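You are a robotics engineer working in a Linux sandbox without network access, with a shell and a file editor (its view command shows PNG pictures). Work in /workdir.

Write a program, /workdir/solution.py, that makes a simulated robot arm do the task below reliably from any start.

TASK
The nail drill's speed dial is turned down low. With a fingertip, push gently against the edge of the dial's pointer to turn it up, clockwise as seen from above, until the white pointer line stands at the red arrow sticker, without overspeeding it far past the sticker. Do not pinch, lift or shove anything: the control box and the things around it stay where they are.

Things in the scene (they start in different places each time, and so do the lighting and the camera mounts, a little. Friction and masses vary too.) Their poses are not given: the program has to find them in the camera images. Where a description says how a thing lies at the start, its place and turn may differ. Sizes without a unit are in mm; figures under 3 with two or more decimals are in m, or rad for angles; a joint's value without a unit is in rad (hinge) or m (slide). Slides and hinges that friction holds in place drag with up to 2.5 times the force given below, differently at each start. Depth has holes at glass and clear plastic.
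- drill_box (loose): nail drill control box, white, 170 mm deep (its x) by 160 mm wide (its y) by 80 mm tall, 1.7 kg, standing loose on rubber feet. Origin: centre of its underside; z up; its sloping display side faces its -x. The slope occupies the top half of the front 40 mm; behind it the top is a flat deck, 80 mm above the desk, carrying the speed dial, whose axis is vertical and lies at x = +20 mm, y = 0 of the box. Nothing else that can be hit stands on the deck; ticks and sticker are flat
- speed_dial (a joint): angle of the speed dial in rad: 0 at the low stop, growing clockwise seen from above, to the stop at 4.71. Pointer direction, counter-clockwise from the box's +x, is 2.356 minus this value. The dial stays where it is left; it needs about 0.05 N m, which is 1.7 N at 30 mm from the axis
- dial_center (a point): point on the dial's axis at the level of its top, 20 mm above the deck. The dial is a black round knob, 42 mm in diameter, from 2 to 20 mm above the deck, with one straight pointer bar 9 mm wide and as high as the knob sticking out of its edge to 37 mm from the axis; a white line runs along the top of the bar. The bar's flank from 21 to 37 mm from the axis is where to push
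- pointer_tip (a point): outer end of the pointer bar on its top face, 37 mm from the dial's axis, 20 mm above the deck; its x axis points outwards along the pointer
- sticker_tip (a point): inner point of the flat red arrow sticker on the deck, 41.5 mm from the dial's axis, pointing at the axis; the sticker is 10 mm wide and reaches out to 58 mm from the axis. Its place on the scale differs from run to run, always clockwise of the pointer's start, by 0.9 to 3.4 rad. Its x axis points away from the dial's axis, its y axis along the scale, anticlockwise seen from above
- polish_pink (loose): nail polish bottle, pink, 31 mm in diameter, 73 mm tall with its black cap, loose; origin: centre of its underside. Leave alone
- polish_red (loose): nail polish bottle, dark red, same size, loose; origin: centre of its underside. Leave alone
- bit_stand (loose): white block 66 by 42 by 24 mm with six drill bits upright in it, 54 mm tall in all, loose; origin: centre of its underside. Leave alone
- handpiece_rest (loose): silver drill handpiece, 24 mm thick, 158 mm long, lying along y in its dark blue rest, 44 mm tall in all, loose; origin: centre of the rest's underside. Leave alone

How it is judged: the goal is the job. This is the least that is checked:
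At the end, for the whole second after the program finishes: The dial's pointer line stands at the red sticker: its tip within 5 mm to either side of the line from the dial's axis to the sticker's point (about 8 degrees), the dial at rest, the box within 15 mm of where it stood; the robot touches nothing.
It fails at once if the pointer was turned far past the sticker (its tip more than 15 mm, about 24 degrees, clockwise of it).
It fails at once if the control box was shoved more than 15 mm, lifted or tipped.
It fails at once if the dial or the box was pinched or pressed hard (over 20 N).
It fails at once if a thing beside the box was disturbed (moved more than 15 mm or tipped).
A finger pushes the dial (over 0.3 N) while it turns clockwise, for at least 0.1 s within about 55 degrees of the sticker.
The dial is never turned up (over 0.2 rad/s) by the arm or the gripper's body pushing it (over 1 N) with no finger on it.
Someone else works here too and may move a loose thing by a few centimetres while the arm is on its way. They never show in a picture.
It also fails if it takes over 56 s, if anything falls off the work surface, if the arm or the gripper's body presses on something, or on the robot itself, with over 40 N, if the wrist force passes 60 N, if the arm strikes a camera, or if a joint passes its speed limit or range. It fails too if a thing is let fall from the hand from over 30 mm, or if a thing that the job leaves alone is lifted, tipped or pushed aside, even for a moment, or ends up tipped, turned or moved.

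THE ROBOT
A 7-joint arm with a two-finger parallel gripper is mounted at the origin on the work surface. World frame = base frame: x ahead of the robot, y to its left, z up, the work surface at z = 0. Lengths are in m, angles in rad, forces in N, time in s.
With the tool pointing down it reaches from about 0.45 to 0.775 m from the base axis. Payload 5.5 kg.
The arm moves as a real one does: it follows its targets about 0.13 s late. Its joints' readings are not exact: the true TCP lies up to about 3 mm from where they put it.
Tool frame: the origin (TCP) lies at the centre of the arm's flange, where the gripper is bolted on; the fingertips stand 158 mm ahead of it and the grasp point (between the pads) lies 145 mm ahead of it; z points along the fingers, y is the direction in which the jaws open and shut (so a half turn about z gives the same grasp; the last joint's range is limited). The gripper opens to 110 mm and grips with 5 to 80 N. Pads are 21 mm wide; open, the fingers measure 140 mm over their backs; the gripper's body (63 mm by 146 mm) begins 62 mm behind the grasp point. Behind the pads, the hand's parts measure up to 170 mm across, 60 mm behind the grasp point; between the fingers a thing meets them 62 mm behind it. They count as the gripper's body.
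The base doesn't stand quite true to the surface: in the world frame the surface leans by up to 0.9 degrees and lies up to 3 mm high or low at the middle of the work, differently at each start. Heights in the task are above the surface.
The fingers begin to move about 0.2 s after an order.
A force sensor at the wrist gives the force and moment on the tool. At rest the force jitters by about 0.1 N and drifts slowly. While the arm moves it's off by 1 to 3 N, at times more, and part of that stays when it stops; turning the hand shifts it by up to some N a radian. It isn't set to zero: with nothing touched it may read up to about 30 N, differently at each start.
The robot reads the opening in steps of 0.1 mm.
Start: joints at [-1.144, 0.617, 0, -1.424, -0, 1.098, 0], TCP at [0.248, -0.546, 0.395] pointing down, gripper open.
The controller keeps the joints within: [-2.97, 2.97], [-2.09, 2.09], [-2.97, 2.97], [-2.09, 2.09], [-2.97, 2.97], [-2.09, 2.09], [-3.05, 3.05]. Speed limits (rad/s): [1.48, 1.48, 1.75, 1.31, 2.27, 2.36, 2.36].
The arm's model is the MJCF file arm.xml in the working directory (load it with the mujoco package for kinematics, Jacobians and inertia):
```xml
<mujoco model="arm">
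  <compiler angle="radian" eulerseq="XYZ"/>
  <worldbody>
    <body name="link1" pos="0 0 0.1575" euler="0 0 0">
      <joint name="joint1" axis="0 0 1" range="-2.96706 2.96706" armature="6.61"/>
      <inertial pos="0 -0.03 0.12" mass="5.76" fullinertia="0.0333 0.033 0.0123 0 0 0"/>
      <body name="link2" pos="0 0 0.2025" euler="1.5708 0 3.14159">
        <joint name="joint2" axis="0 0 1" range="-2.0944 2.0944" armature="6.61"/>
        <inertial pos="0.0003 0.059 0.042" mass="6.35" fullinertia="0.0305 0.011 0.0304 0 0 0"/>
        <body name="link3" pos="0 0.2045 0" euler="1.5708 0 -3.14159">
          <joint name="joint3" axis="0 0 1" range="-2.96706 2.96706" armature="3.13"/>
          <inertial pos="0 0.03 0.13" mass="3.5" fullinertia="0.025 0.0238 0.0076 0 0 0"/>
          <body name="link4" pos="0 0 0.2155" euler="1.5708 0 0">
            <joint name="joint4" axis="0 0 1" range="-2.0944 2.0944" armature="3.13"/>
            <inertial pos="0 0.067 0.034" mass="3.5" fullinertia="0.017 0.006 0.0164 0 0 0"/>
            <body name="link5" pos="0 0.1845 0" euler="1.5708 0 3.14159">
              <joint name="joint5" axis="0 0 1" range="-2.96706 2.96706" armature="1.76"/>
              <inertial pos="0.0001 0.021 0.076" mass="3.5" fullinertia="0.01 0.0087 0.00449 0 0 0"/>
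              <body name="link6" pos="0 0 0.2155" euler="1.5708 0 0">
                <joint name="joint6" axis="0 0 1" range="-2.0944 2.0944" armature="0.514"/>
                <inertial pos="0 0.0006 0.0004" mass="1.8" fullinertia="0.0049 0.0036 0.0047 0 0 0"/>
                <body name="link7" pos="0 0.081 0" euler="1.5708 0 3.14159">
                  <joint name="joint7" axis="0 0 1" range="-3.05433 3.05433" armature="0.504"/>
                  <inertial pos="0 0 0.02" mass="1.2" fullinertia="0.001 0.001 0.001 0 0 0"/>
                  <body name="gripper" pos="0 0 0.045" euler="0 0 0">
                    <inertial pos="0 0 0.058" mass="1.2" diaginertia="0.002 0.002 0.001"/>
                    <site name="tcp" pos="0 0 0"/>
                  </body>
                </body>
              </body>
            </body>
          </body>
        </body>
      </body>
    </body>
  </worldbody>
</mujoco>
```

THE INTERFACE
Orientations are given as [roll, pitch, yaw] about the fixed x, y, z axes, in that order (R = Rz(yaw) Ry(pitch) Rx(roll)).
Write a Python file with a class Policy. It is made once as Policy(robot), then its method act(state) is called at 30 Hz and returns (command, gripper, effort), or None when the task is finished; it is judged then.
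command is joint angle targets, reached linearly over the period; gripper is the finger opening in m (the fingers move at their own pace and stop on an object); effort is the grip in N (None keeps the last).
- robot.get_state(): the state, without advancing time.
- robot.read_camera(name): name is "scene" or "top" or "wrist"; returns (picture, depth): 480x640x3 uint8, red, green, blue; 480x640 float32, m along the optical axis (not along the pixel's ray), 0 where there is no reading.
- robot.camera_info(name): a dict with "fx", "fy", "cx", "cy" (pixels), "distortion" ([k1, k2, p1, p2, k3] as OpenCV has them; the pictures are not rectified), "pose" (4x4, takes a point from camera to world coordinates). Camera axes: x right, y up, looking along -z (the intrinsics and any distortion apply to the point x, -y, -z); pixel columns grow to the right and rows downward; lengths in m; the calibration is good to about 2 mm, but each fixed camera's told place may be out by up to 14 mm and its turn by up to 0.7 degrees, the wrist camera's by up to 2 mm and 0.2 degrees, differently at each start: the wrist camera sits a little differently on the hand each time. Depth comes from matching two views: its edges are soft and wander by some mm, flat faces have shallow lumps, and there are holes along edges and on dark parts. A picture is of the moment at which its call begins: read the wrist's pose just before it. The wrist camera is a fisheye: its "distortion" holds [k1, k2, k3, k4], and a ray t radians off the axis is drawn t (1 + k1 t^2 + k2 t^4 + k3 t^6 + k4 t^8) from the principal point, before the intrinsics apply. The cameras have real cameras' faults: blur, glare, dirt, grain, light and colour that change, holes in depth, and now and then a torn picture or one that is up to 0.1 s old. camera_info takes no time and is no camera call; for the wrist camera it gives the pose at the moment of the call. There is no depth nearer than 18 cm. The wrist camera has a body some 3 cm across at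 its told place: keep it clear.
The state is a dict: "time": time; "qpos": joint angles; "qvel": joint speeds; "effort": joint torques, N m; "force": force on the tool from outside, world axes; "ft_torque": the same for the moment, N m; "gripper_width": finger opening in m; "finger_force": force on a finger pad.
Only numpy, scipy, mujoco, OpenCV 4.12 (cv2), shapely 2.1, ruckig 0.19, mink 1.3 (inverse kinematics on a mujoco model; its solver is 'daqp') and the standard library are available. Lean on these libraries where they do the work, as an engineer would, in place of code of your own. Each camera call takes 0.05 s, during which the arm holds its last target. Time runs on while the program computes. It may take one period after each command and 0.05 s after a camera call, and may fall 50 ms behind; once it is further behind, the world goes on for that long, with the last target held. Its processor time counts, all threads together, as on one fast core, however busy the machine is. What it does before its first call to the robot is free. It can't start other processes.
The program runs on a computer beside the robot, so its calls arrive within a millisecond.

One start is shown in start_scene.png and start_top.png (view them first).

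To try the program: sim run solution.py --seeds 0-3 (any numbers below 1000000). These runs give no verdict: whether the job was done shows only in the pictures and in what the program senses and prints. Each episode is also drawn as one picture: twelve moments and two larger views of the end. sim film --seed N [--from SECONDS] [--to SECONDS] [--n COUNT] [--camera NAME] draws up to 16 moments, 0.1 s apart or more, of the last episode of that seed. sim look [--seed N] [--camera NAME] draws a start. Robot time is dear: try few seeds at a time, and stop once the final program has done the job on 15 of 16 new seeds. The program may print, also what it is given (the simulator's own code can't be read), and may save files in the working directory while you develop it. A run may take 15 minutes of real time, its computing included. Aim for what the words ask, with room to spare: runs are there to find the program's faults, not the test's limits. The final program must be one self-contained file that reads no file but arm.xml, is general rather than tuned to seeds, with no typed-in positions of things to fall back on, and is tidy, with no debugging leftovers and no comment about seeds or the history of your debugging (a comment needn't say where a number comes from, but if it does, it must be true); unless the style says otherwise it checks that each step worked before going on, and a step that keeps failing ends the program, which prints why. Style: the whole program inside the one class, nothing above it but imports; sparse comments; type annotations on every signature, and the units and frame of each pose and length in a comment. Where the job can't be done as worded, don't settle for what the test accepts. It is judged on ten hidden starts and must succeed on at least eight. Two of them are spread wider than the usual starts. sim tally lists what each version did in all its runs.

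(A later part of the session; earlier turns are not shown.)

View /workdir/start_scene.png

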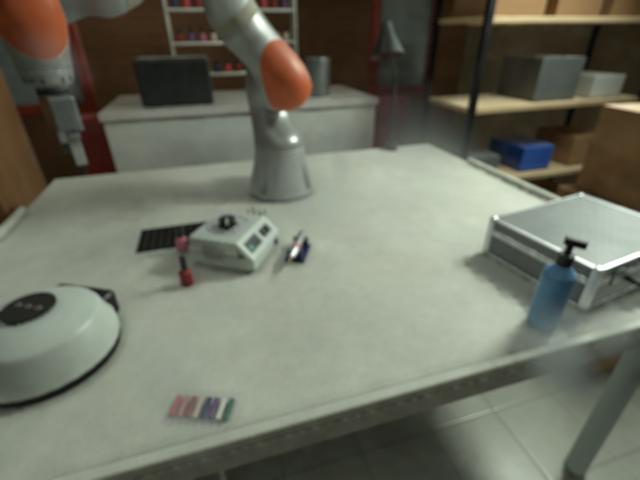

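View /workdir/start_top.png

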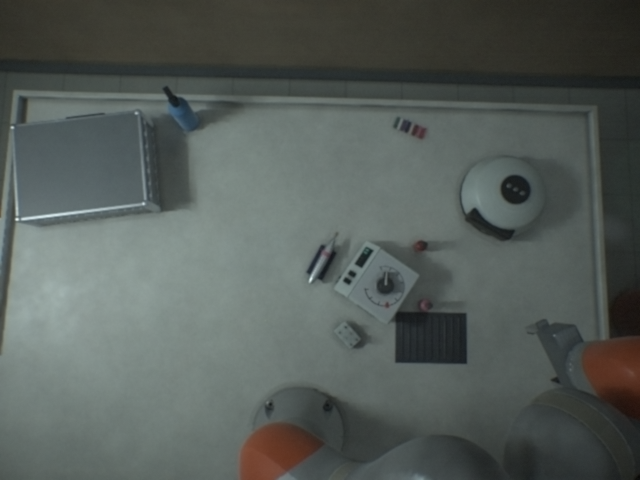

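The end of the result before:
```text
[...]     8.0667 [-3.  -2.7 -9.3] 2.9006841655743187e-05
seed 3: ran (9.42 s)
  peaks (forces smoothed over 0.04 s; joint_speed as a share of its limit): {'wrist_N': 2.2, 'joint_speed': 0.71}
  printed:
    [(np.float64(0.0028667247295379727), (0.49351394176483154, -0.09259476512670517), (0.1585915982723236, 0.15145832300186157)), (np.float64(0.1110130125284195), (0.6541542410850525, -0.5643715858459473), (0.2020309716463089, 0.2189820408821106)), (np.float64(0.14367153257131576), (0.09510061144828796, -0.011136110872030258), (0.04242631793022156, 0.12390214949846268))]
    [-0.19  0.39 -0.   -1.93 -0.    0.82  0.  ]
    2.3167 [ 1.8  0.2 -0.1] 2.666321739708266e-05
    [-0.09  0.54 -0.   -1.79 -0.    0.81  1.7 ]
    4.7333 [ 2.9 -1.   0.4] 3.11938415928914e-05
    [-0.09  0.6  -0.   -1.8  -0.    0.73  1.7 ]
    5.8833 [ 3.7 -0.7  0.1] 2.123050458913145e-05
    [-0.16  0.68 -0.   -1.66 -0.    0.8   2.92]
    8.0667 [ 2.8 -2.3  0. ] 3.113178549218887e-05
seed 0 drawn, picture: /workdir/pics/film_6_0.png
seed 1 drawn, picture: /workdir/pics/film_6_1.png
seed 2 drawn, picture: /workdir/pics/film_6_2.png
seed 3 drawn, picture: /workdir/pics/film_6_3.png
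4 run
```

```bash
cd /workdir; cat > dev/v3.py <<'E'
import numpy as np,pickle,cv2
rows=[]
for k in range(4):
    L=pickle.load(open(f'dev/views_{k}.pkl','rb'))
    rows.append(np.hstack([e[2][60:360,80:560,::-1] for e in L[1:]]))
cv2.imwrite('dev/o.png',np.vstack(rows))
E
python dev/v3.py
```

View /workdir/dev/o.png

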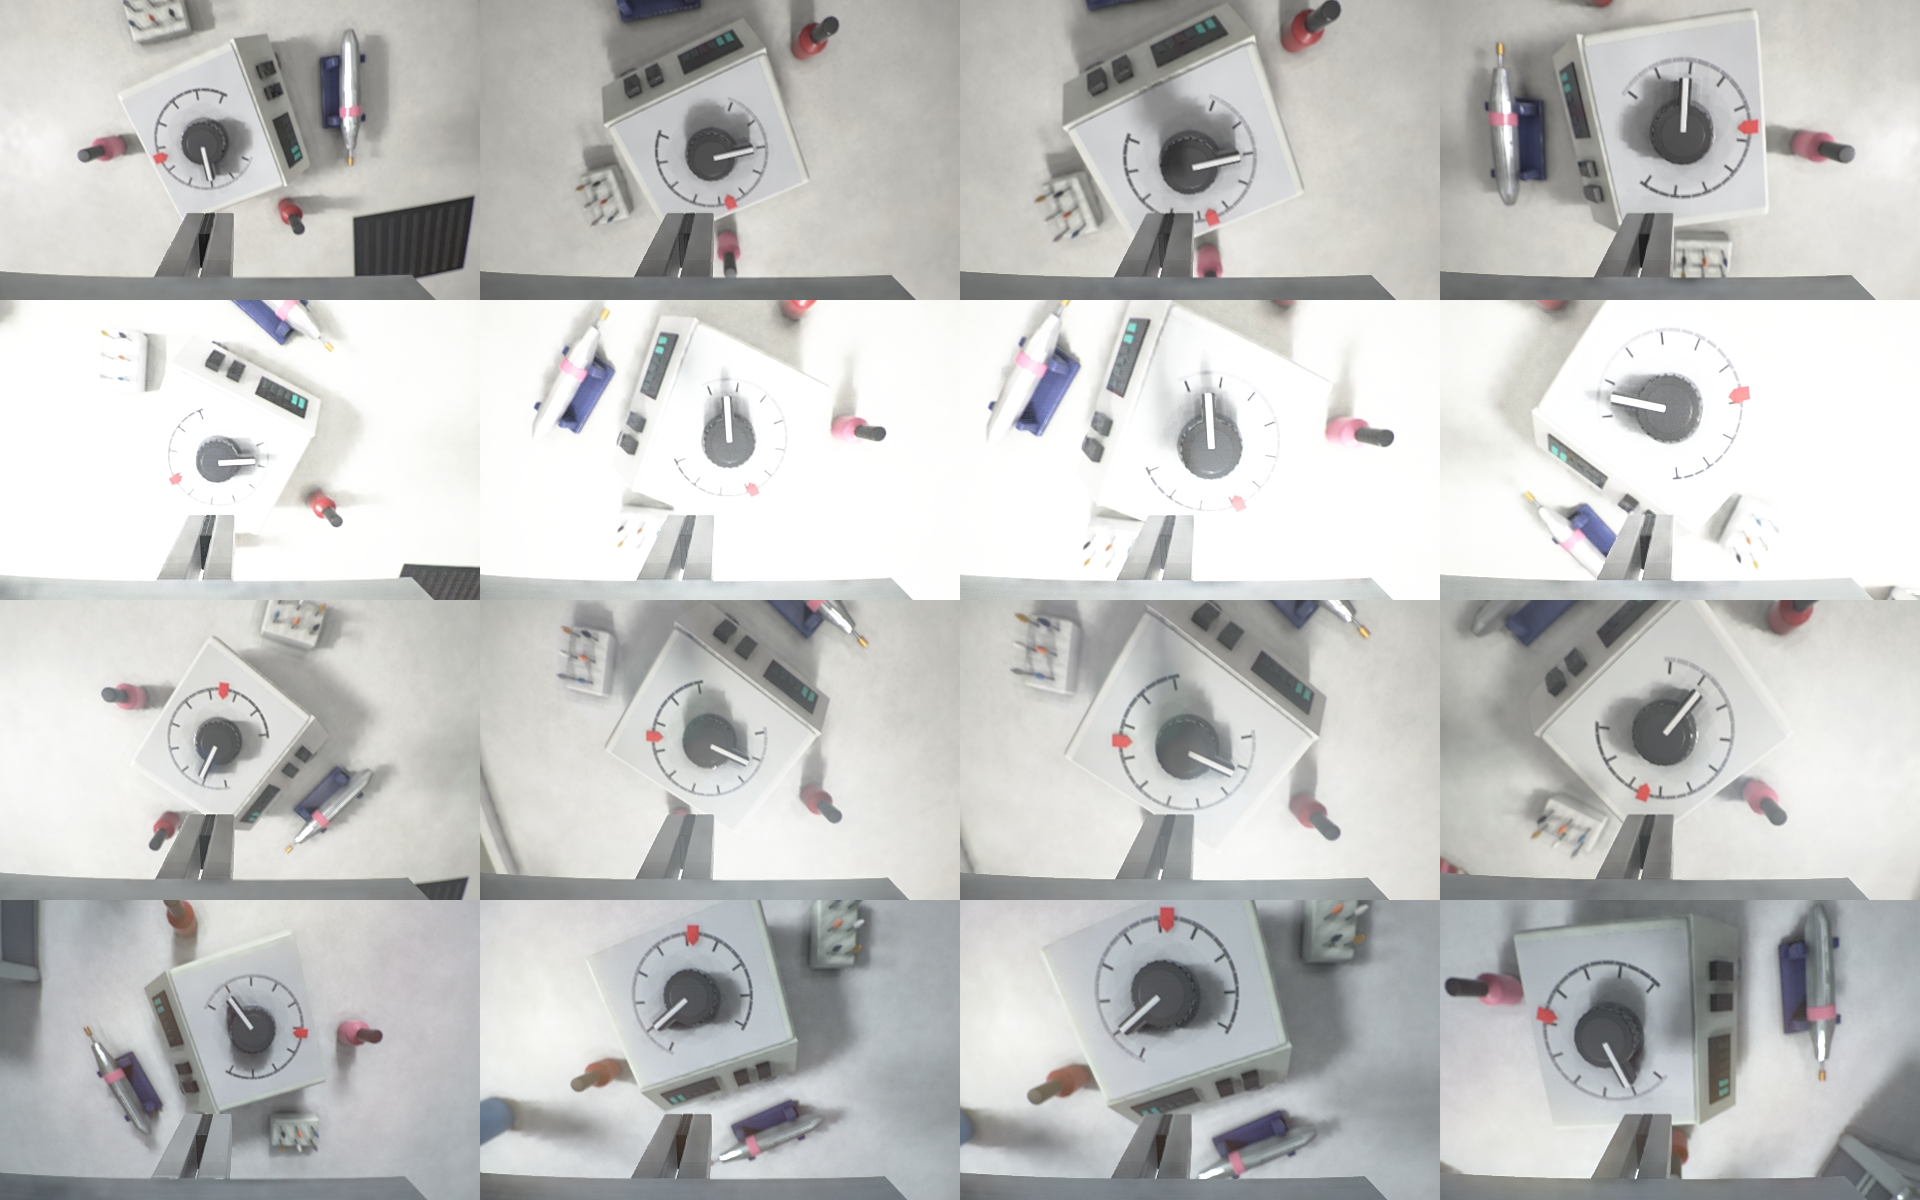

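```bash
cd /workdir; cat > dev/v4.py <<'E'
import numpy as np,pickle,cv2
np.set_printoptions(precision=4,suppress=True)
def KK(i): return np.array([[i['fx'],0,i['cx']],[0,i['fy'],i['cy']],[0,0,1]])
def proj(i,P):
    c=(P.reshape(-1,3)-i['pose'][:3,3])@i['pose'][:3,:3]*[1,-1,-1]
    return cv2.fisheye.distortPoints((c[:,:2]/c[:,2:]).reshape(-1,1,2),KK(i),i['distortion']).reshape(*P.shape[:-1],2).astype(np.float32)
uv=np.stack(np.meshgrid(np.arange(640.),np.arange(480.)),-1).reshape(-1,1,2)
rows=[]
for k in range(4):
    L=pickle.load(open(f'dev/views_{k}.pkl','rb')); row=[]
    for e in L[1:]:
        _,i,im,dep,st=e
        n=cv2.fisheye.undistortPoints(uv,KK(i),i['distortion']).reshape(480,640,2)
        W=(np.dstack([n[...,0],-n[...,1],-np.ones((480,640))])*dep[...,None])@i['pose'][:3,:3].T+i['pose'][:3,3]
        if e is L[1]:
            m=(dep>0)&(W[...,2]>.092)&(W[...,2]<.11)&(dep<.3); m[270:]=0; c=np.median(W[m],0)
            hh=W[...,2].copy();hh[dep==0]=0
            p=proj(i,np.dstack([*np.meshgrid(c[0]+np.arange(-160,160)*.0005,c[1]-np.arange(-160,160)*.0005),np.full((320,320),.08)]))
            H=cv2.remap(hh.astype(np.float32),p,None,0)
            row.append(cv2.applyColorMap(np.clip((H-.07)/.04*255,0,255).astype(np.uint8),cv2.COLORMAP_JET))
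        r=np.linalg.norm(W[...,:2]-c[:2],axis=2); m=(dep>0)&(r>.03)&(r<.06)&(abs(W[...,2]-.08)<.015)
        mt=(dep>0)&(r>.12)&(r<.2)&(abs(W[...,2])<.015)
        print(k,c,m.sum(),np.percentile(W[m][:,2],[10,50,90]) if m.any() else None,np.median(W[mt][:,2]),i['pose'][2,3])
        p=proj(i,np.dstack([*np.meshgrid(c[0]+np.arange(-160,160)*.0004,c[1]-np.arange(-160,160)*.0004),np.full((320,320),c[2])]))
        row.append(cv2.remap(im,p,None,cv2.INTER_CUBIC)[...,::-1])
    rows.append(np.hstack(row))
cv2.imwrite('dev/o.png',np.vstack(rows))
E
python dev/v4.py
```

View /workdir/dev/o.png

```text
0 [ 0.488  -0.0746  0.0984] 7644 [0.0769 0.0781 0.0793] -0.0006208574488552054 0.327705997040147
0 [ 0.488  -0.0746  0.0984] 9513 [0.077  0.0781 0.0793] -0.0023011599936533234 0.29771000021626953
0 [ 0.488  -0.0746  0.0984] 8267 [0.0771 0.0783 0.0793] -0.002447568557606139 0.2627169431407004
0 [ 0.488  -0.0746  0.0984] 7091 [0.0778 0.0788 0.0797] -0.0017614220238236777 0.262707589500043
1 [0.4868 0.0466 0.1037] 6814 [0.0823 0.0834 0.0846] 0.0031346711536711647 0.3277063818990424
1 [0.4868 0.0466 0.1037] 9857 [0.0825 0.0836 0.0847] 0.003083908699052229 0.2977100906981144
1 [0.4868 0.0466 0.1037] 5304 [0.0832 0.0841 0.085 ] 0.0032133251923819606 0.26271674301026915
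1 [0.4868 0.0466 0.1037] 3021 [0.083  0.0841 0.085 ] 0.004559018741356252 0.2627077945758531
2 [ 0.6013 -0.0469  0.0984] 7627 [0.0767 0.0778 0.079 ] -0.0021028151499593584 0.3277093536143591
2 [ 0.6013 -0.0469  0.0984] 9971 [0.077  0.0781 0.0792] -0.0023941796270780524 0.2977087490264206
2 [ 0.6013 -0.0469  0.0984] 7187 [0.0778 0.0788 0.0796] -0.002113860999397893 0.2627207761480329
2 [ 0.6013 -0.0469  0.0984] 6397 [0.0778 0.0789 0.08  ] -0.00023064532270600235 0.262706040607292
3 [0.6269 0.4287 0.099 ] 1124 [0.0685 0.0806 0.0922] -0.00028291478066821973 0.32771055924202486
3 [0.6269 0.4287 0.099 ] 0 None -0.0022831721479674716 0.29771067592514344
3 [0.6269 0.4287 0.099 ] 0 None -0.0025089572985797504 0.26272264429679304
3 [0.6269 0.4287 0.099 ] 708 [0.0679 0.0795 0.0917] 0.0010359574420779893 0.26270792266638965
```

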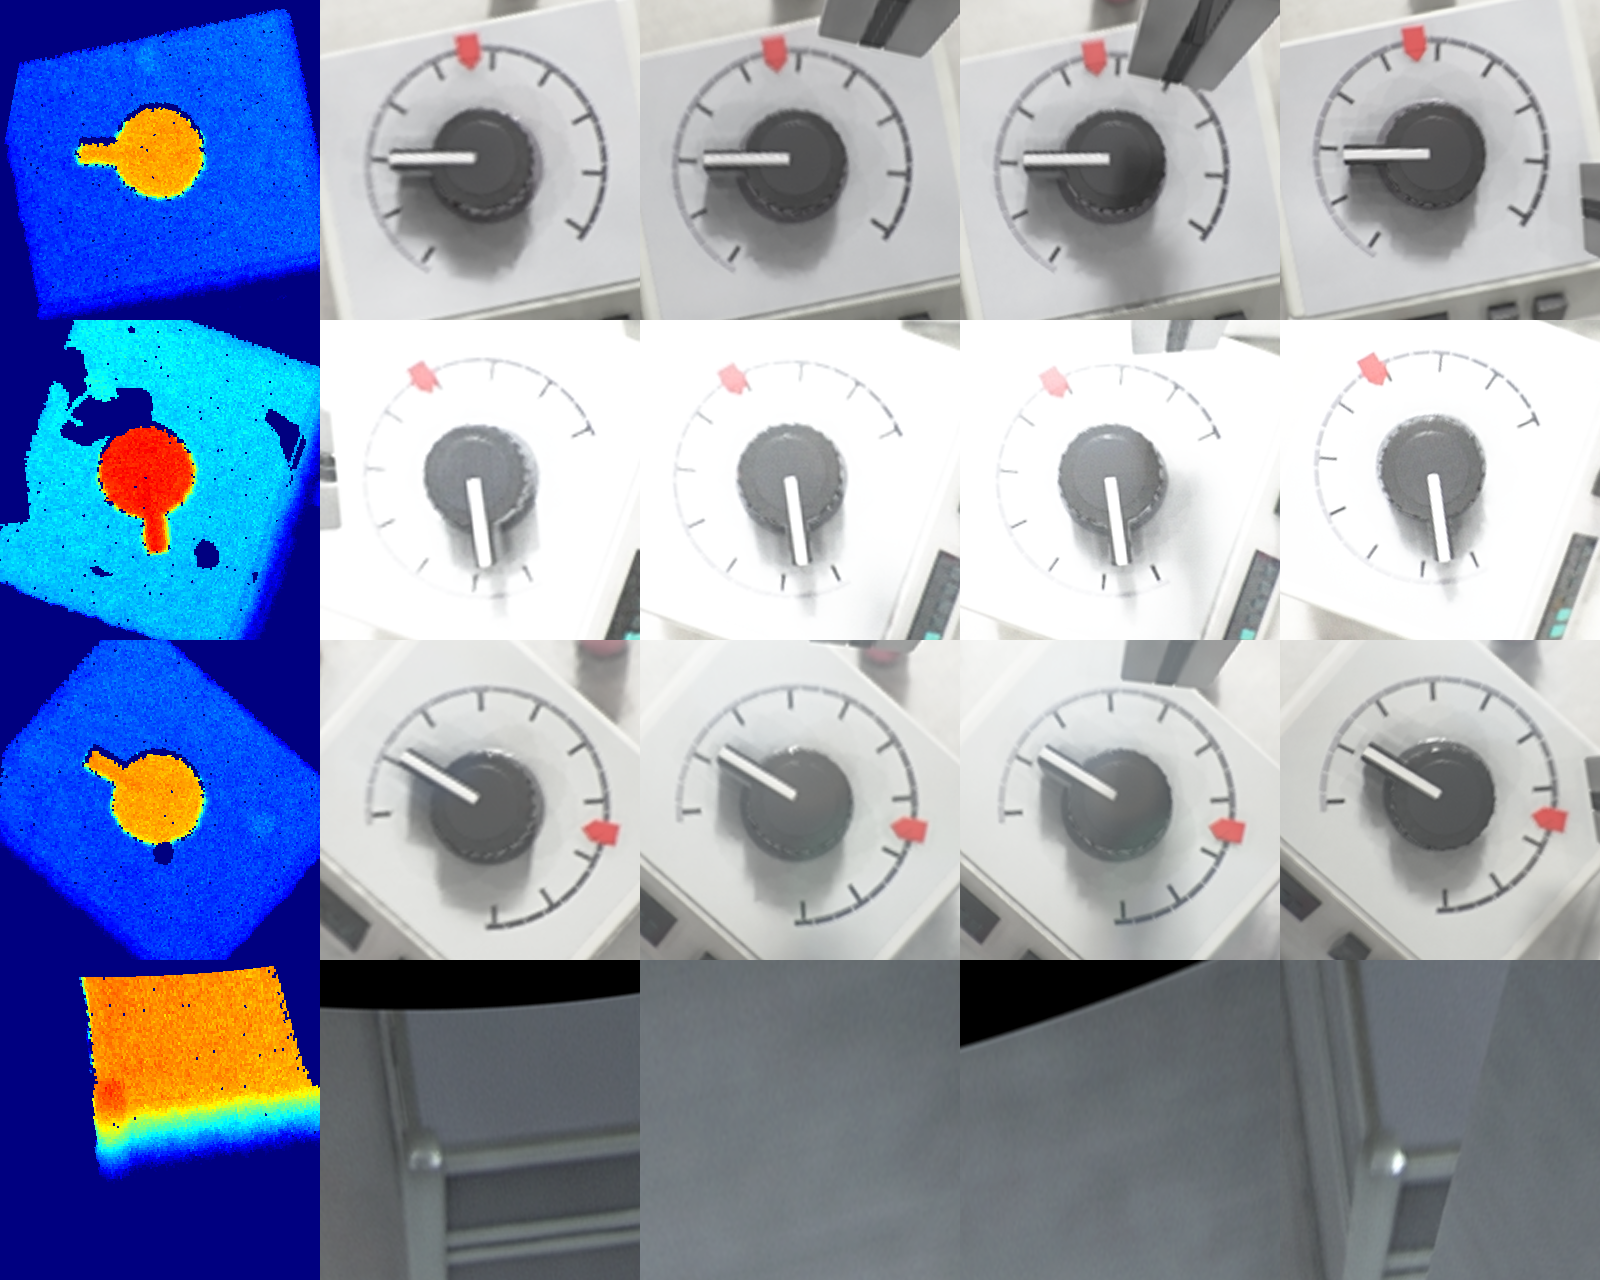

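```bash
cd /workdir; cat > solution.py <<'E'
from collections.abc import Callable, Generator, Iterator
from typing import Any, NamedTuple

import cv2
import mink
import mujoco
import numpy as np
import ruckig
from scipy.ndimage import gaussian_filter1d


class Policy:
    """Turns the speed dial up to the sticker by pushing its pointer with the side of a fingertip.

    The shut hand turns with the dial, wrist camera leading, so the pointer and the sticker stay
    in view and every push is sized from a fresh picture.
    Lengths are in m, angles in rad, forces in N. Poses are in the world frame unless noted;
    bearings and yaws run anticlockwise from world +x, seen from above.
    """

    PERIOD = 1 / 30  # s
    GRIP = 10.0  # N

    BOX_TOP = (0.15, 0.16)  # m, sides of the box's top as the depth camera sees it
    DECK_HEIGHT = 0.080  # m above the work surface
    KNOB_HEIGHT = 0.020  # m above the deck
    KNOB_RADIUS = 0.021  # m
    BAR_LENGTH = 0.037  # m from the dial's axis
    BAR_HALF_WIDTH = 0.0045  # m
    LINE_START = 0.003  # m from the dial's axis
    LINE_HALF_WIDTH = 0.002  # m
    STICKER_SPAN = (0.045, 0.057)  # m from the dial's axis

    PUSHER = (-0.0105, -0.0105, 0.158)  # m, tool frame: on the camera-side edge of one fingertip
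    PUSH_RADIUS = 0.0328  # m, from the dial's axis to the pusher
    FLANK = float(np.arcsin(BAR_HALF_WIDTH / PUSH_RADIUS))  # rad, from the line to the pusher on the flank
    PUSH_HEIGHT = 0.008  # m, fingertips above the deck
    HOVER_HEIGHT = 0.045  # m, fingertips above the deck
    SURVEY_HEIGHT = 0.110  # m, fingertips above the deck
    SURVEY_OFFSET = 0.055  # m along tool x, from the box to the pusher, so the fingers hide nothing
    GAP = 0.30  # rad about the axis, between finger and flank when going down or up
    GAP_DOUBT = 0.10  # rad, how far the seen gap may be wrong
    ROLL_LIMIT = 2.95  # rad, usable range of the last joint
    ROLL_SKEW = 0.35  # rad, how far the hand may stand askew to the pointer at that limit

    AIM = 0.025  # rad short of the sticker at which pushing stops
    ACCEPT = 0.07  # rad, either side of the sticker
    PUSH_FORCE_LIMIT = 10.0  # N
    DESCENT_FORCE_LIMIT = 6.0  # N

    class Failure(Exception):
        """A step that cannot be completed."""

    class Dial(NamedTuple):
        centre: np.ndarray  # m, world x and y of the axis
        deck: float  # m, world z
        pointer: float  # rad, bearing
        remaining: float  # rad, clockwise from the pointer to the sticker

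    def __init__(self, robot: Any) -> None:
        self.robot = robot
        spec = mujoco.MjSpec.from_file("arm.xml")
        spec.body("gripper").add_site(name="pusher", pos=self.PUSHER)
        model = spec.compile()
        model.jnt_range[:] += [0.04, -0.04]
        model.jnt_range[3, 1] = -0.4  # keeps the elbow bent
        self.arm = mink.Configuration(model)
        # Position far outweighs orientation, so the hand leans a little at the ends of its reach.
        self.hand_task = mink.FrameTask("pusher", "site", position_cost=1.0, orientation_cost=0.03)
        self.elbow_task = mink.PostureTask(model, cost=[0, 0, 0.3, 0, 0, 0, 0])
        self.elbow_task.set_target(np.zeros(7))
        self.limits = [mink.ConfigurationLimit(model)]
        self.patterns = [(b, *self.dial_pattern(b)) for b in np.linspace(-np.pi, np.pi, 36, endpoint=False)]

        self.state: dict = {}
        self.command = np.zeros(7)  # rad, joint targets
        self.point = np.zeros(3)  # m, the pusher's commanded position
        self.yaw = 0.0  # rad, the hand's commanded yaw, not wrapped
        self.script = self.run()

    def act(self, state: dict) -> tuple[np.ndarray, float, float] | None:
        self.state = state
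        try:
            next(self.script)
        except StopIteration:
            return None
        return self.command, 0.0, self.GRIP

    # The job

    def run(self) -> Iterator[None]:
        self.command = np.array(self.state["qpos"])
        try:
            dial = yield from self.survey()
            for _ in range(4):
                dial = yield from self.stroke(dial)
                if abs(dial.remaining) < self.ACCEPT:
                    print(f"Done: the pointer is {np.degrees(dial.remaining):+.1f} degrees short of the sticker.")
                    return
                if dial.remaining < 0:
                    raise self.Failure(f"the pointer is {-np.degrees(dial.remaining):.0f} degrees past the sticker")
            raise self.Failure("the pointer has not reached the sticker after four strokes")
        except self.Failure as failure:
            print(f"Stopped: {failure}.")

    def survey(self) -> Generator[None, None, Dial]:
        """Finds the dial from high enough above the box for the wrist camera to give depth."""
        for box in (yield from self.find_boxes()):
            for roll in (0.0, 2.0):
                yaw = self.bearing(box) + np.pi - roll
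                above = box + self.SURVEY_OFFSET * self.heading(yaw)
                yield from self.travel(np.append(above, self.DECK_HEIGHT + self.SURVEY_HEIGHT), yaw)
                try:
                    return (yield from self.look(box, self.DECK_HEIGHT, measure_deck=True))
                except self.Failure as failure:
                    print(f"Trying another view: {failure}.")
        raise self.Failure("the dial was not found")

    def stroke(self, dial: Dial) -> Generator[None, None, Dial]:
        """Goes down behind the pointer, pushes, comes up again and returns the dial as then seen."""
        dial = yield from self.line_up(dial)
        try:
            down = np.append(self.point[:2], dial.deck + self.PUSH_HEIGHT)
            if (yield from self.slide(down, 0.03, self.DESCENT_FORCE_LIMIT)):
                dial = yield from self.push(dial)
            else:
                print("The finger met something on its way down.")
        except self.Failure as failure:
            print(f"Stroke broken off: {failure}.")
        yield from self.slide(np.append(self.point[:2], dial.deck + self.HOVER_HEIGHT), 0.06)
        return (yield from self.look(dial.centre, dial.deck))

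    def line_up(self, dial: Dial) -> Generator[None, None, Dial]:
        """Hovers over the place behind the pointer, until a fresh picture confirms that place."""
        for _ in range(4):
            bearing = dial.pointer + self.FLANK + self.GAP
            spot = dial.centre + self.PUSH_RADIUS * self.heading(bearing)
            # Of the yaws a full turn apart, take the one that leaves the last joint most travel.
            square = self.bearing(spot) + np.pi
            roll = self.wrap(square - dial.pointer - np.pi / 2, -self.ROLL_LIMIT - self.ROLL_SKEW)
            yield from self.travel(np.append(spot, dial.deck + self.HOVER_HEIGHT), square - roll + self.GAP)
            dial = yield from self.look(dial.centre, dial.deck)
            seen = dial.centre + self.PUSH_RADIUS * self.heading(dial.pointer + self.FLANK + self.GAP)
            if np.linalg.norm(seen - spot) < 0.002:
                return dial
        raise self.Failure("the dial does not stay in one place")

    def push(self, dial: Dial) -> Generator[None, None, Dial]:
        """Pushes in steps until the sticker or the last joint's limit is reached, then backs off."""
        start = dial.centre
        try:
            for _ in range(10):
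                dial = yield from self.look(dial.centre, dial.deck)
                if np.linalg.norm(dial.centre - start) > 0.010:
                    raise self.Failure("the box has moved")
                room = self.ROLL_LIMIT + self.ROLL_SKEW - (self.bearing(self.point) + np.pi - self.yaw)
                if dial.remaining < self.AIM or room < 0.05:
                    break
                gap = self.wrap(self.bearing(self.point[:2] - dial.centre) - self.FLANK - dial.pointer)
                coarse = dial.remaining > 0.3
                turn = min(dial.remaining - 0.15, 1.0) if coarse else dial.remaining
                turn = min(turn + max(gap - self.GAP_DOUBT, 0.0), room)
                if not (yield from self.swing(dial, -turn, 0.6 if coarse else 0.25, self.PUSH_FORCE_LIMIT)):
                    raise self.Failure("the dial resists too much")
        except self.Failure as failure:
            print(f"Push broken off: {failure}.")
        yield from self.swing(dial, self.GAP / 2, 0.5)
        return dial

    # Motion

    def solve(self, point: np.ndarray, yaw: float, seed: np.ndarray) -> np.ndarray:
        """Joint angles that put the pusher at point (m), fingers down, as near to yaw (rad) as the last joint allows."""
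        square = self.bearing(point) + np.pi  # the yaw at which the last joint is at zero
        roll = np.clip(square - yaw, -self.ROLL_LIMIT, self.ROLL_LIMIT)
        rotation = mink.SO3.from_rpy_radians(np.pi, 0.0, square - roll)
        self.hand_task.set_target(mink.SE3.from_rotation_and_translation(rotation, point))
        self.arm.update(np.concatenate([[square - np.pi], seed[1:6], [roll]]))
        for _ in range(40):
            step = mink.solve_ik(self.arm, [self.hand_task, self.elbow_task], 1.0, "daqp", 1e-5, limits=self.limits)
            self.arm.integrate_inplace(step, 1.0)
            if np.abs(step).max() < 1e-4:
                break
        return self.arm.q

    def profile(self, start: Any, goal: Any, speed: Any, acceleration: Any) -> Iterator[np.ndarray]:
        """Jerk-limited rest-to-rest positions, one for each period."""
        order = ruckig.InputParameter(len(start))
        order.current_position, order.target_position = start, goal
        order.max_velocity, order.max_acceleration = speed, acceleration
        order.max_jerk = 6 * np.array(acceleration)
        order.synchronization = ruckig.Synchronization.Phase
        trajectory = ruckig.Trajectory(len(start))
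        ruckig.Ruckig(len(start)).calculate(order, trajectory)
        for time in np.arange(0.0, trajectory.duration, self.PERIOD) + self.PERIOD:
            yield np.array(trajectory.at_time(min(time, trajectory.duration))[0])

    def travel(self, point: np.ndarray, yaw: float) -> Iterator[None]:
        """Moves through free space to a pusher point (m) and hand yaw (rad)."""
        goal = self.solve(point, yaw, self.command)
        if np.linalg.norm(self.arm.data.site("pusher").xpos - point) > 0.004:
            raise self.Failure("the box is out of reach")
        speed = [0.9, 0.9, 1.0, 0.8, 1.3, 1.3, 1.8]  # rad/s
        for self.command in self.profile(self.command, goal, speed, [1.5] * 6 + [3.0]):
            yield
        self.point, self.yaw = point, yaw

    def slide(self, goal: np.ndarray, speed: float, force_limit: float = np.inf) -> Generator[None, None, bool]:
        """Moves the pusher straight to goal (m) at speed (m/s)."""
        start, yaw = self.point, self.yaw
        length = float(np.linalg.norm(goal - start))
        return (yield from self.follow(lambda s: (start + s * (goal - start), yaw), length / speed, force_limit))

    def swing(self, dial: Dial, turn: float, speed: float, force_limit: float = np.inf) -> Generator[None, None, bool]:
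        """Carries the hand round the dial's axis by turn (rad, anticlockwise) at speed (rad/s)."""
        offset, height, yaw = self.point[:2] - dial.centre, self.point[2], self.yaw
        bearing, radius = self.bearing(offset), np.linalg.norm(offset)

        def path(s: float) -> tuple[np.ndarray, float]:
            reach = radius + s * (self.PUSH_RADIUS - radius)
            return np.append(dial.centre + reach * self.heading(bearing + s * turn), height), yaw + s * turn

        return (yield from self.follow(path, abs(turn) / speed, force_limit))

    def follow(
        self, path: Callable[[float], tuple[np.ndarray, float]], duration: float, force_limit: float
    ) -> Generator[None, None, bool]:
        """Follows path(0..1), a pusher point (m) and yaw (rad), in about duration (s).

        Steps back and returns False if the force changes by more than force_limit (N).
        """
        rate = 1 / max(duration, 0.2)
        rest = self.tool_force()
        trail = [(self.point, self.yaw, self.command)]
        for (s,) in self.profile([0.0], [1.0], [rate], [5 * rate]):
            if np.linalg.norm(self.tool_force() - rest) > force_limit:
                for self.point, self.yaw, self.command in trail[:-10:-2]:
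                    yield
                return False
            self.point, self.yaw = path(s)
            self.command = self.solve(self.point, self.yaw, self.command)
            trail.append((self.point, self.yaw, self.command))
            yield
        return True

    def settle(self) -> Iterator[None]:
        """Waits for the arm to arrive, and then for a late picture to be of the arm at rest."""
        for _ in range(45):
            yield
            if np.abs(self.state["qpos"] - self.command).max() < 0.001:
                break
        else:
            raise self.Failure("the arm does not reach its target")
        for _ in range(4):
            yield

    def tool_force(self) -> np.ndarray:
        """The wrist force (N) in the tool frame, in which the sensor's offset stays nearly constant."""
        self.arm.update(self.state["qpos"])
        return self.arm.data.site("pusher").xmat.reshape(3, 3).T @ self.state["force"]

    # Vision

    def find_boxes(self) -> Generator[None, None, list[np.ndarray]]:
        """World x and y (m) of things in reach whose top is like the box's, the most alike first."""
        for _ in range(4):
            camera = self.robot.camera_info("top")
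            _, depth = self.robot.read_camera("top")
            depth = depth[::2, ::2]
            pixels = 2.0 * np.dstack(np.indices(depth.shape)[::-1])
            rays = cv2.undistortPoints(pixels.reshape(-1, 1, 2), self.intrinsics(camera), camera["distortion"])
            local = np.dstack([rays.reshape(pixels.shape), np.ones(depth.shape)]) * depth[..., None] * [1, -1, -1]
            cloud = local @ camera["pose"][:3, :3].T + camera["pose"][:3, 3]
            plan = np.dstack([cloud[..., :2], np.ones(depth.shape)])
            height = cloud[..., 2]
            for band in (0.04, 0.02, 0.01):  # m
                surface = (depth > 0) & (np.abs(height) < band)
                height = cloud[..., 2] - plan @ np.linalg.lstsq(plan[surface], cloud[surface, 2], rcond=None)[0]
            tops = ((depth > 0) & (np.abs(height - self.DECK_HEIGHT - 0.005) < 0.028)).astype(np.uint8)
            count, labels = cv2.connectedComponents(cv2.morphologyEx(tops, cv2.MORPH_OPEN, np.ones((3, 3))))
            found = []
            for label in range(1, count):
                centre, sides, _ = cv2.minAreaRect(cloud[labels == label, :2].astype(np.float32))
                misfit = np.abs(np.sort(sides) - self.BOX_TOP).sum()
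                if misfit < 0.14 and 0.3 < np.linalg.norm(centre) < 0.85:
                    found.append((misfit, centre))
            if found:
                return [np.array(centre) for _, centre in sorted(found)[:2]]
            yield
        raise self.Failure("the top camera shows no control box")

    def look(self, near: np.ndarray, deck: float, measure_deck: bool = False) -> Generator[None, None, Dial]:
        """The dial near a world x and y (m), on a deck at world z (m), once two wrist pictures agree on it."""
        yield from self.settle()
        readings: list[Policy.Dial] = []
        for _ in range(7):
            dial = self.read_dial(near, deck, measure_deck)
            yield
            if dial is None:
                continue
            for other in readings:
                shift = np.linalg.norm([*(dial.centre - other.centre), dial.deck - other.deck])
                twist = max(abs(self.wrap(dial.pointer - other.pointer)), abs(dial.remaining - other.remaining))
                if shift < 0.0012 and twist < 0.025:
                    return dial._replace(remaining=(dial.remaining + other.remaining) / 2)
            readings.append(dial)
            deck = dial.deck
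        raise self.Failure("the wrist camera gives no steady view of pointer and sticker")

    def read_dial(self, near: np.ndarray, deck: float, measure_deck: bool) -> Dial | None:
        camera = self.robot.camera_info("wrist")
        picture, depth = self.robot.read_camera("wrist")
        grey = cv2.cvtColor(picture, cv2.COLOR_RGB2GRAY).astype(np.float32)
        knob = self.find_knob(camera, grey, near, deck + self.KNOB_HEIGHT)
        if knob is not None and measure_deck:
            deck = self.find_deck(camera, depth, knob[0], deck)
        if knob is None or deck is None:
            return None
        line = self.fit_line(camera, grey, *knob, deck + self.KNOB_HEIGHT)
        if line is None:
            return None
        centre, pointer = line
        sticker = self.find_sticker(camera, picture, centre, deck)
        if sticker is None:
            return None
        return self.Dial(centre, deck, pointer, self.wrap(pointer - sticker, -1.5))

    def dial_pattern(self, bearing: float) -> tuple[np.ndarray, np.ndarray]:
        """Brightness and mask of the dial's top with its pointer at bearing (rad), at 1.5 mm a pixel."""
        points = self.grid(0.039, 0.0005)
        along, across = points @ self.heading(bearing), np.abs(points @ self.heading(bearing + np.pi / 2))
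        radius = np.hypot(along, across)
        bar = (along > 0) & (along < self.BAR_LENGTH) & (across < self.BAR_HALF_WIDTH)
        line = bar & (along > self.LINE_START) & (across < self.LINE_HALF_WIDTH)
        bright = line | ~(bar | (radius < self.KNOB_RADIUS))
        mask = bar | (radius < self.KNOB_RADIUS + 0.007)
        return cv2.blur(bright.astype(np.float32), (5, 5))[::3, ::3].copy(), mask[::3, ::3].astype(np.float32)

    def find_knob(self, camera: dict, grey: np.ndarray, near: np.ndarray, top: float) -> tuple[np.ndarray, float] | None:
        """Rough world x and y (m) of the axis and bearing (rad) of the pointer, given the knob's top at world z (m)."""
        points = near + self.grid(0.129, 0.0015)
        view = self.sample(camera, grey, points, top)
        view += np.indices(view.shape).sum(axis=0) % 2 * 2  # flat, burnt-out patches have no correlation
        best, knob = 0.45, None
        for bearing, pattern, mask in self.patterns:
            _, score, _, (column, row) = cv2.minMaxLoc(cv2.matchTemplate(view, pattern, cv2.TM_CCOEFF_NORMED, mask=mask))
            if score > best:
                best, knob = score, (points[row + len(pattern) // 2, column + len(pattern) // 2], bearing)
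        return knob

    def fit_line(
        self, camera: dict, grey: np.ndarray, centre: np.ndarray, bearing: float, top: float
    ) -> tuple[np.ndarray, float] | None:
        """Refines the axis (m, world x and y) and the pointer's bearing (rad) from the white line alone."""
        pitch, half = 0.0005, 0.045  # m
        local = self.grid(half, pitch)  # m, x along the pointer
        axes = np.array([self.heading(bearing), self.heading(bearing + np.pi / 2)])
        view = self.sample(camera, grey, centre + local @ axes, top)
        along, across = local[..., 0], np.abs(local[..., 1])
        line = np.clip(np.minimum(along - self.LINE_START, self.LINE_HALF_WIDTH - across) / pitch + 0.5, 0, 1)
        black = np.where(along < self.KNOB_RADIUS - 0.004, self.BAR_HALF_WIDTH + 0.002, self.BAR_HALF_WIDTH - 0.0005)
        mask = (along > -0.005) & (along < self.BAR_LENGTH - 0.002) & (across < black)
        try:
            score, warp = cv2.findTransformECC(
                view, line.astype(np.float32), np.eye(2, 3, dtype=np.float32), cv2.MOTION_EUCLIDEAN,
                (cv2.TERM_CRITERIA_COUNT | cv2.TERM_CRITERIA_EPS, 40, 1e-4), mask.astype(np.uint8), 5,
            )
        except cv2.error:
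            return None
        back = cv2.invertAffineTransform(warp)
        shift = back @ [half, half, pitch] - half
        if score < 0.7 or np.linalg.norm(shift) > 0.006:
            return None
        return centre + shift @ axes, bearing + self.bearing(back[:, 0])

    def find_deck(self, camera: dict, depth: np.ndarray, centre: np.ndarray, guess: float) -> float | None:
        """World z (m) of the deck round the dial at centre (m), starting from a guess of it (m)."""
        points = centre + self.ring(np.linspace(0.030, 0.058, 15))
        pixels, expected = self.project(camera, points, guess)
        seen = cv2.remap(depth, pixels, None, cv2.INTER_NEAREST)
        eye = camera["pose"][2, 3]
        heights = eye + (guess - eye) * seen / expected
        heights = heights[np.abs(heights - guess) < 0.014]
        return float(np.median(heights)) if len(heights) > 0.1 * seen.size else None

    def find_sticker(self, camera: dict, picture: np.ndarray, centre: np.ndarray, deck: float) -> float | None:
        """Bearing (rad) of the sticker from the axis at centre (m), on the deck at world z (m)."""
        ring = self.ring(np.linspace(*self.STICKER_SPAN, 13))
        colours = self.sample(camera, picture.astype(np.float32), centre + ring, deck)
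        redness = (colours[..., 0] - colours[..., 1:].mean(axis=2)).mean(axis=0)
        redness = gaussian_filter1d(redness - np.median(redness), 2, mode="wrap")
        directions = ring[0] / np.linalg.norm(ring[0], axis=1, keepdims=True)
        close = directions @ directions[redness.argmax()] > np.cos(0.25)
        if redness.max() < max(10.0, 1.5 * redness[~close].max()):
            return None
        return self.bearing((close * np.clip(redness / redness.max() - 0.3, 0, 0.4)) @ directions)

    def sample(self, camera: dict, image: np.ndarray, points: np.ndarray, height: float) -> np.ndarray:
        """The wrist image at world x and y points (m) on the level plane at world z = height (m)."""
        return cv2.remap(image, self.project(camera, points, height)[0], None, cv2.INTER_LINEAR)

    def project(self, camera: dict, points: np.ndarray, height: float) -> tuple[np.ndarray, np.ndarray]:
        """Wrist pixels and depths (m) of world x and y points (m) at world z = height (m)."""
        world = np.dstack([points, np.full(points.shape[:2], height)])
        local = (world - camera["pose"][:3, 3]) @ camera["pose"][:3, :3] * [1, -1, -1]
        rays = (local[..., :2] / local[..., 2:]).reshape(-1, 1, 2)
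        pixels = cv2.fisheye.distortPoints(rays, self.intrinsics(camera), camera["distortion"])
        return pixels.reshape(points.shape).astype(np.float32), local[..., 2]

    # Geometry

    @staticmethod
    def intrinsics(camera: dict) -> np.ndarray:
        return np.array([[camera["fx"], 0, camera["cx"]], [0, camera["fy"], camera["cy"]], [0, 0, 1]])

    @staticmethod
    def grid(half: float, pitch: float) -> np.ndarray:
        """Square of x and y offsets (m) out to half (m), x along its rows."""
        steps = np.linspace(-half, half, 2 * round(half / pitch) + 1)
        return np.dstack(np.meshgrid(steps, steps))

    @staticmethod
    def ring(radii: np.ndarray) -> np.ndarray:
        """x and y offsets (m), one row of a full circle for each radius (m)."""
        bearings = np.linspace(0, 2 * np.pi, 720, endpoint=False)
        return radii[:, None, None] * np.column_stack([np.cos(bearings), np.sin(bearings)])

    @staticmethod
    def heading(bearing: float) -> np.ndarray:
        return np.array([np.cos(bearing), np.sin(bearing)])

    @staticmethod
    def bearing(vector: np.ndarray) -> float:
        return float(np.arctan2(vector[1], vector[0]))

    @staticmethod
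    def wrap(angle: float, lowest: float = -np.pi) -> float:
        return (angle - lowest) % (2 * np.pi) + lowest
E
cat > dev/off.py <<'E'
import sys,pickle,time,numpy as np,cv2,glob
sys.path.insert(0,'.')
from solution import Policy
cv2.setNumThreads(1)
np.set_printoptions(precision=4,suppress=True)
class R:
    def camera_info(s,n): return s.e[1]
    def read_camera(s,n): return s.e[2],s.e[3]
r=R();p=Policy(r)
E=cv2.findTransformECC
def ecc(*a):
    o=E(*a); print('   ecc %.2f'%o[0],end=' '); return o
cv2.findTransformECC=ecc
M=cv2.minMaxLoc; sc=[]
def mm(a):
    o=M(a); sc.append(o[1]); return o
cv2.minMaxLoc=mm
for f in sorted(glob.glob('dev/views_*.pkl')):
    L=pickle.load(open(f,'rb')); r.e=L[0]
    try: next(p.find_boxes())
    except StopIteration as s: b=s.value
    print(f,b); near=b[0]; deck=.08
    for k,e in enumerate(L[1:]):
        r.e=e; t=time.process_time(); sc.clear(); d=p.read_dial(near,deck,k==0); print('%.2f %.2f'%(max(sc),min(sc)),d,'%.3f s'%(time.process_time()-t))
        if d: near,deck=d.centre,d.deck
E
python dev/off.py
```

```text
dev/views_0.pkl [array([ 0.4934, -0.0936])]
   ecc 0.99 0.63 0.51 Dial(centre=array([ 0.4886, -0.0734]), deck=0.07808282579265846, pointer=np.float64(-3.1365092221000275), remaining=np.float64(1.4175326377768984)) 0.430 s
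   ecc 0.99 0.69 0.53 Dial(centre=array([ 0.4864, -0.0737]), deck=0.07808282579265846, pointer=np.float64(-3.1383361500971994), remaining=np.float64(1.42151524908987)) 0.406 s
   ecc 0.99 0.70 0.55 Dial(centre=array([ 0.4864, -0.0738]), deck=0.07808282579265846, pointer=np.float64(-3.1381089169350496), remaining=np.float64(1.4220468691407273)) 0.416 s
   ecc 1.00 0.75 0.54 Dial(centre=array([ 0.4865, -0.0719]), deck=0.07808282579265846, pointer=np.float64(-3.1352973525696477), remaining=np.float64(1.4226224172864388)) 0.477 s
dev/views_1.pkl [array([0.5089, 0.0464])]
   ecc 0.94 0.73 0.58 Dial(centre=array([0.4834, 0.0501]), deck=0.08343485012889278, pointer=np.float64(-1.4316601600624226), remaining=np.float64(2.735912935369777)) 0.436 s
   ecc 0.98 0.79 0.62 Dial(centre=array([0.4821, 0.051 ]), deck=0.08343485012889278, pointer=np.float64(-1.4317696277178429), remaining=np.float64(2.7389208828806533)) 0.409 s
   ecc 0.99 0.75 0.58 Dial(centre=array([0.4821, 0.0509]), deck=0.08343485012889278, pointer=np.float64(-1.431755799440255), remaining=np.float64(2.739388454006191)) 0.412 s
   ecc 0.99 0.84 0.66 Dial(centre=array([0.4833, 0.052 ]), deck=0.08343485012889278, pointer=np.float64(-1.4336456466592453), remaining=np.float64(2.735890216795142)) 0.401 s
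dev/views_2.pkl [array([ 0.6084, -0.0521])]
   ecc 0.99 0.71 0.53 Dial(centre=array([ 0.6021, -0.0481]), deck=0.07776051113391633, pointer=np.float64(2.5907728930706346), remaining=np.float64(2.7947857603736788)) 0.375 s
   ecc 0.99 0.65 0.50 Dial(centre=array([ 0.6016, -0.0466]), deck=0.07776051113391633, pointer=np.float64(2.5902958286697233), remaining=np.float64(2.7942504878424117)) 0.362 s
   ecc 0.98 0.67 0.52 Dial(centre=array([ 0.6013, -0.0464]), deck=0.07776051113391633, pointer=np.float64(2.585657825484332), remaining=np.float64(2.793337737057934)) 0.368 s
   ecc 1.00 0.74 0.52 Dial(centre=array([ 0.6035, -0.0463]), deck=0.07776051113391633, pointer=np.float64(2.5927662735576), remaining=np.float64(2.7951553594495424)) 0.368 s
dev/views_3.pkl [array([0.5944, 0.1557]), array([ 0.6458, -0.5368])]
   ecc 1.00 0.69 0.53 Dial(centre=array([0.6068, 0.125 ]), deck=0.0784531997218761, pointer=np.float64(0.9126721911676912), remaining=np.float64(2.2922335080876794)) 0.381 s
   ecc 0.99 0.64 0.54 Dial(centre=array([0.6078, 0.1241]), deck=0.0784531997218761, pointer=np.float64(0.9125123054333715), remaining=np.float64(2.29817733464136)) 0.361 s
   ecc 1.00 0.63 0.54 Dial(centre=array([0.6081, 0.124 ]), deck=0.0784531997218761, pointer=np.float64(0.9119818203695802), remaining=np.float64(2.2995586685530185)) 0.340 s
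   ecc 0.42 0.65 0.53 None 0.433 s
```

```bash
cd /workdir; cat > dev/ed.py <<'E'
s=open('solution.py').read()
a=s.index("    def dial_pattern(");b=s.index("    def fit_line(")
s=s[:a]+'''    def dial_pattern(self, bearing: float) -> tuple[np.ndarray, np.ndarray]:
        """Brightness and mask of the dial's top with its pointer at bearing (rad), at 1 mm a pixel."""
        points = self.grid(self.BAR_LENGTH, 0.001)
        along, across = points @ self.heading(bearing), np.abs(points @ self.heading(bearing + np.pi / 2))
        line = (along > self.LINE_START) & (across < self.LINE_HALF_WIDTH)
        bar = (along > 0) & (along < self.BAR_LENGTH - 0.001) & (across < self.BAR_HALF_WIDTH - 0.0005)
        mask = bar | (np.hypot(along, across) < self.KNOB_RADIUS - 0.003)
        return cv2.GaussianBlur(line.astype(np.float32), (0, 0), 0.8), mask.astype(np.float32)

    def find_knob(self, camera: dict, grey: np.ndarray, near: np.ndarray, top: float) -> tuple[np.ndarray, float] | None:
        """Rough world x and y (m) of the axis and bearing (rad) of the pointer, given the knob's top at world z (m)."""
        points = near + self.grid(0.150, 0.001)
        view = self.sample(camera, grey, points, top)
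        radius = np.linalg.norm(self.grid(0.034, 0.001), axis=2)
        disc, surround = radius < self.KNOB_RADIUS - 0.002, (radius > self.KNOB_RADIUS + 0.004) & (radius < 0.034)
        darkness = cv2.filter2D(np.log(view + 20), -1, surround / surround.sum() - disc / disc.sum())
        margin, half = 48, len(self.patterns[0][1]) // 2  # pixels
        darkness = darkness[margin:-margin, margin:-margin].copy()
        best, knob = 0.55, None
        for _ in range(3):
            left, low = cv2.minMaxLoc(darkness)[3]
            cv2.circle(darkness, (left, low), 25, -np.inf, -1)
            window = view[low : low + 2 * margin + 1, left : left + 2 * margin + 1]
            for bearing, pattern, mask in self.patterns:
                scores = cv2.matchTemplate(window, pattern, cv2.TM_CCOEFF_NORMED, mask=mask)
                _, score, _, (column, row) = cv2.minMaxLoc(np.nan_to_num(scores, posinf=0.0))
                if score > best:
                    best, knob = score, (points[low + row + half, left + column + half], bearing)
            if best > 0.75:
                break
        return knob

'''+s[b:]
open('solution.py','w').write(s)
E
python dev/ed.py; sed -i "s/(max(sc),min(sc))/(max(sc[1:37]),np.median(sc[1:37]))/" dev/off.py; python dev/off.py
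```

```text
dev/views_0.pkl [array([ 0.4934, -0.0936])]
   ecc 0.99 0.98 0.46 Dial(centre=array([ 0.4886, -0.0734]), deck=0.07807156987963959, pointer=np.float64(-3.1364743482605597), remaining=np.float64(1.417569617491651)) 0.235 s
   ecc 0.99 0.98 0.43 Dial(centre=array([ 0.4864, -0.0737]), deck=0.07807156987963959, pointer=np.float64(-3.138947877921634), remaining=np.float64(1.420913479373132)) 0.221 s
   ecc 0.99 0.95 0.42 Dial(centre=array([ 0.4864, -0.0738]), deck=0.07807156987963959, pointer=np.float64(-3.138057978945323), remaining=np.float64(1.42199294147263)) 0.218 s
   ecc 1.00 0.96 0.43 Dial(centre=array([ 0.4865, -0.0719]), deck=0.07807156987963959, pointer=np.float64(-3.135503993491181), remaining=np.float64(1.4224625629054346)) 0.215 s
dev/views_1.pkl [array([0.5089, 0.0464])]
   ecc 0.94 0.93 0.41 Dial(centre=array([0.4834, 0.0501]), deck=0.08347852062204214, pointer=np.float64(-1.4327857565261028), remaining=np.float64(2.734364070656831)) 0.213 s
   ecc 0.98 0.93 0.40 Dial(centre=array([0.4821, 0.051 ]), deck=0.08347852062204214, pointer=np.float64(-1.431053794560542), remaining=np.float64(2.739826313900023)) 0.211 s
   ecc 0.99 0.88 0.39 Dial(centre=array([0.4821, 0.0509]), deck=0.08347852062204214, pointer=np.float64(-1.431445605692973), remaining=np.float64(2.7397657522596255)) 0.219 s
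   ecc 0.49 0.56 0.00 None 0.661 s
dev/views_2.pkl [array([ 0.6084, -0.0521])]
   ecc 0.99 0.97 0.50 Dial(centre=array([ 0.6021, -0.0481]), deck=0.07781106035233971, pointer=np.float64(2.591203897982296), remaining=np.float64(2.795270362166818)) 0.228 s
   ecc 0.99 0.96 0.50 Dial(centre=array([ 0.6016, -0.0466]), deck=0.07781106035233971, pointer=np.float64(2.5898647529775465), remaining=np.float64(2.7937199743332553)) 0.229 s
   ecc 0.98 0.94 0.49 Dial(centre=array([ 0.6013, -0.0463]), deck=0.07781106035233971, pointer=np.float64(2.5865938307488525), remaining=np.float64(2.794557130024355)) 0.226 s
   ecc 1.00 0.97 0.47 Dial(centre=array([ 0.6035, -0.0463]), deck=0.07781106035233971, pointer=np.float64(2.592514173849877), remaining=np.float64(2.794715757919363)) 0.217 s
dev/views_3.pkl [array([0.5944, 0.1557]), array([ 0.6458, -0.5368])]
   ecc 1.00 0.96 0.50 Dial(centre=array([0.6068, 0.125 ]), deck=0.0784531997218761, pointer=np.float64(0.9126721911676912), remaining=np.float64(2.2922335080876794)) 0.222 s
   ecc 0.99 0.95 0.50 Dial(centre=array([0.6078, 0.1241]), deck=0.0784531997218761, pointer=np.float64(0.9119185016103772), remaining=np.float64(2.2975650309458144)) 0.209 s
   ecc 0.48 0.65 0.00 None 0.636 s
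   ecc 0.99 0.56 0.00 Dial(centre=array([0.6078, 0.1231]), deck=0.0784531997218761, pointer=np.float64(0.9132938527115373), remaining=np.float64(2.299923827189666)) 0.421 s
```

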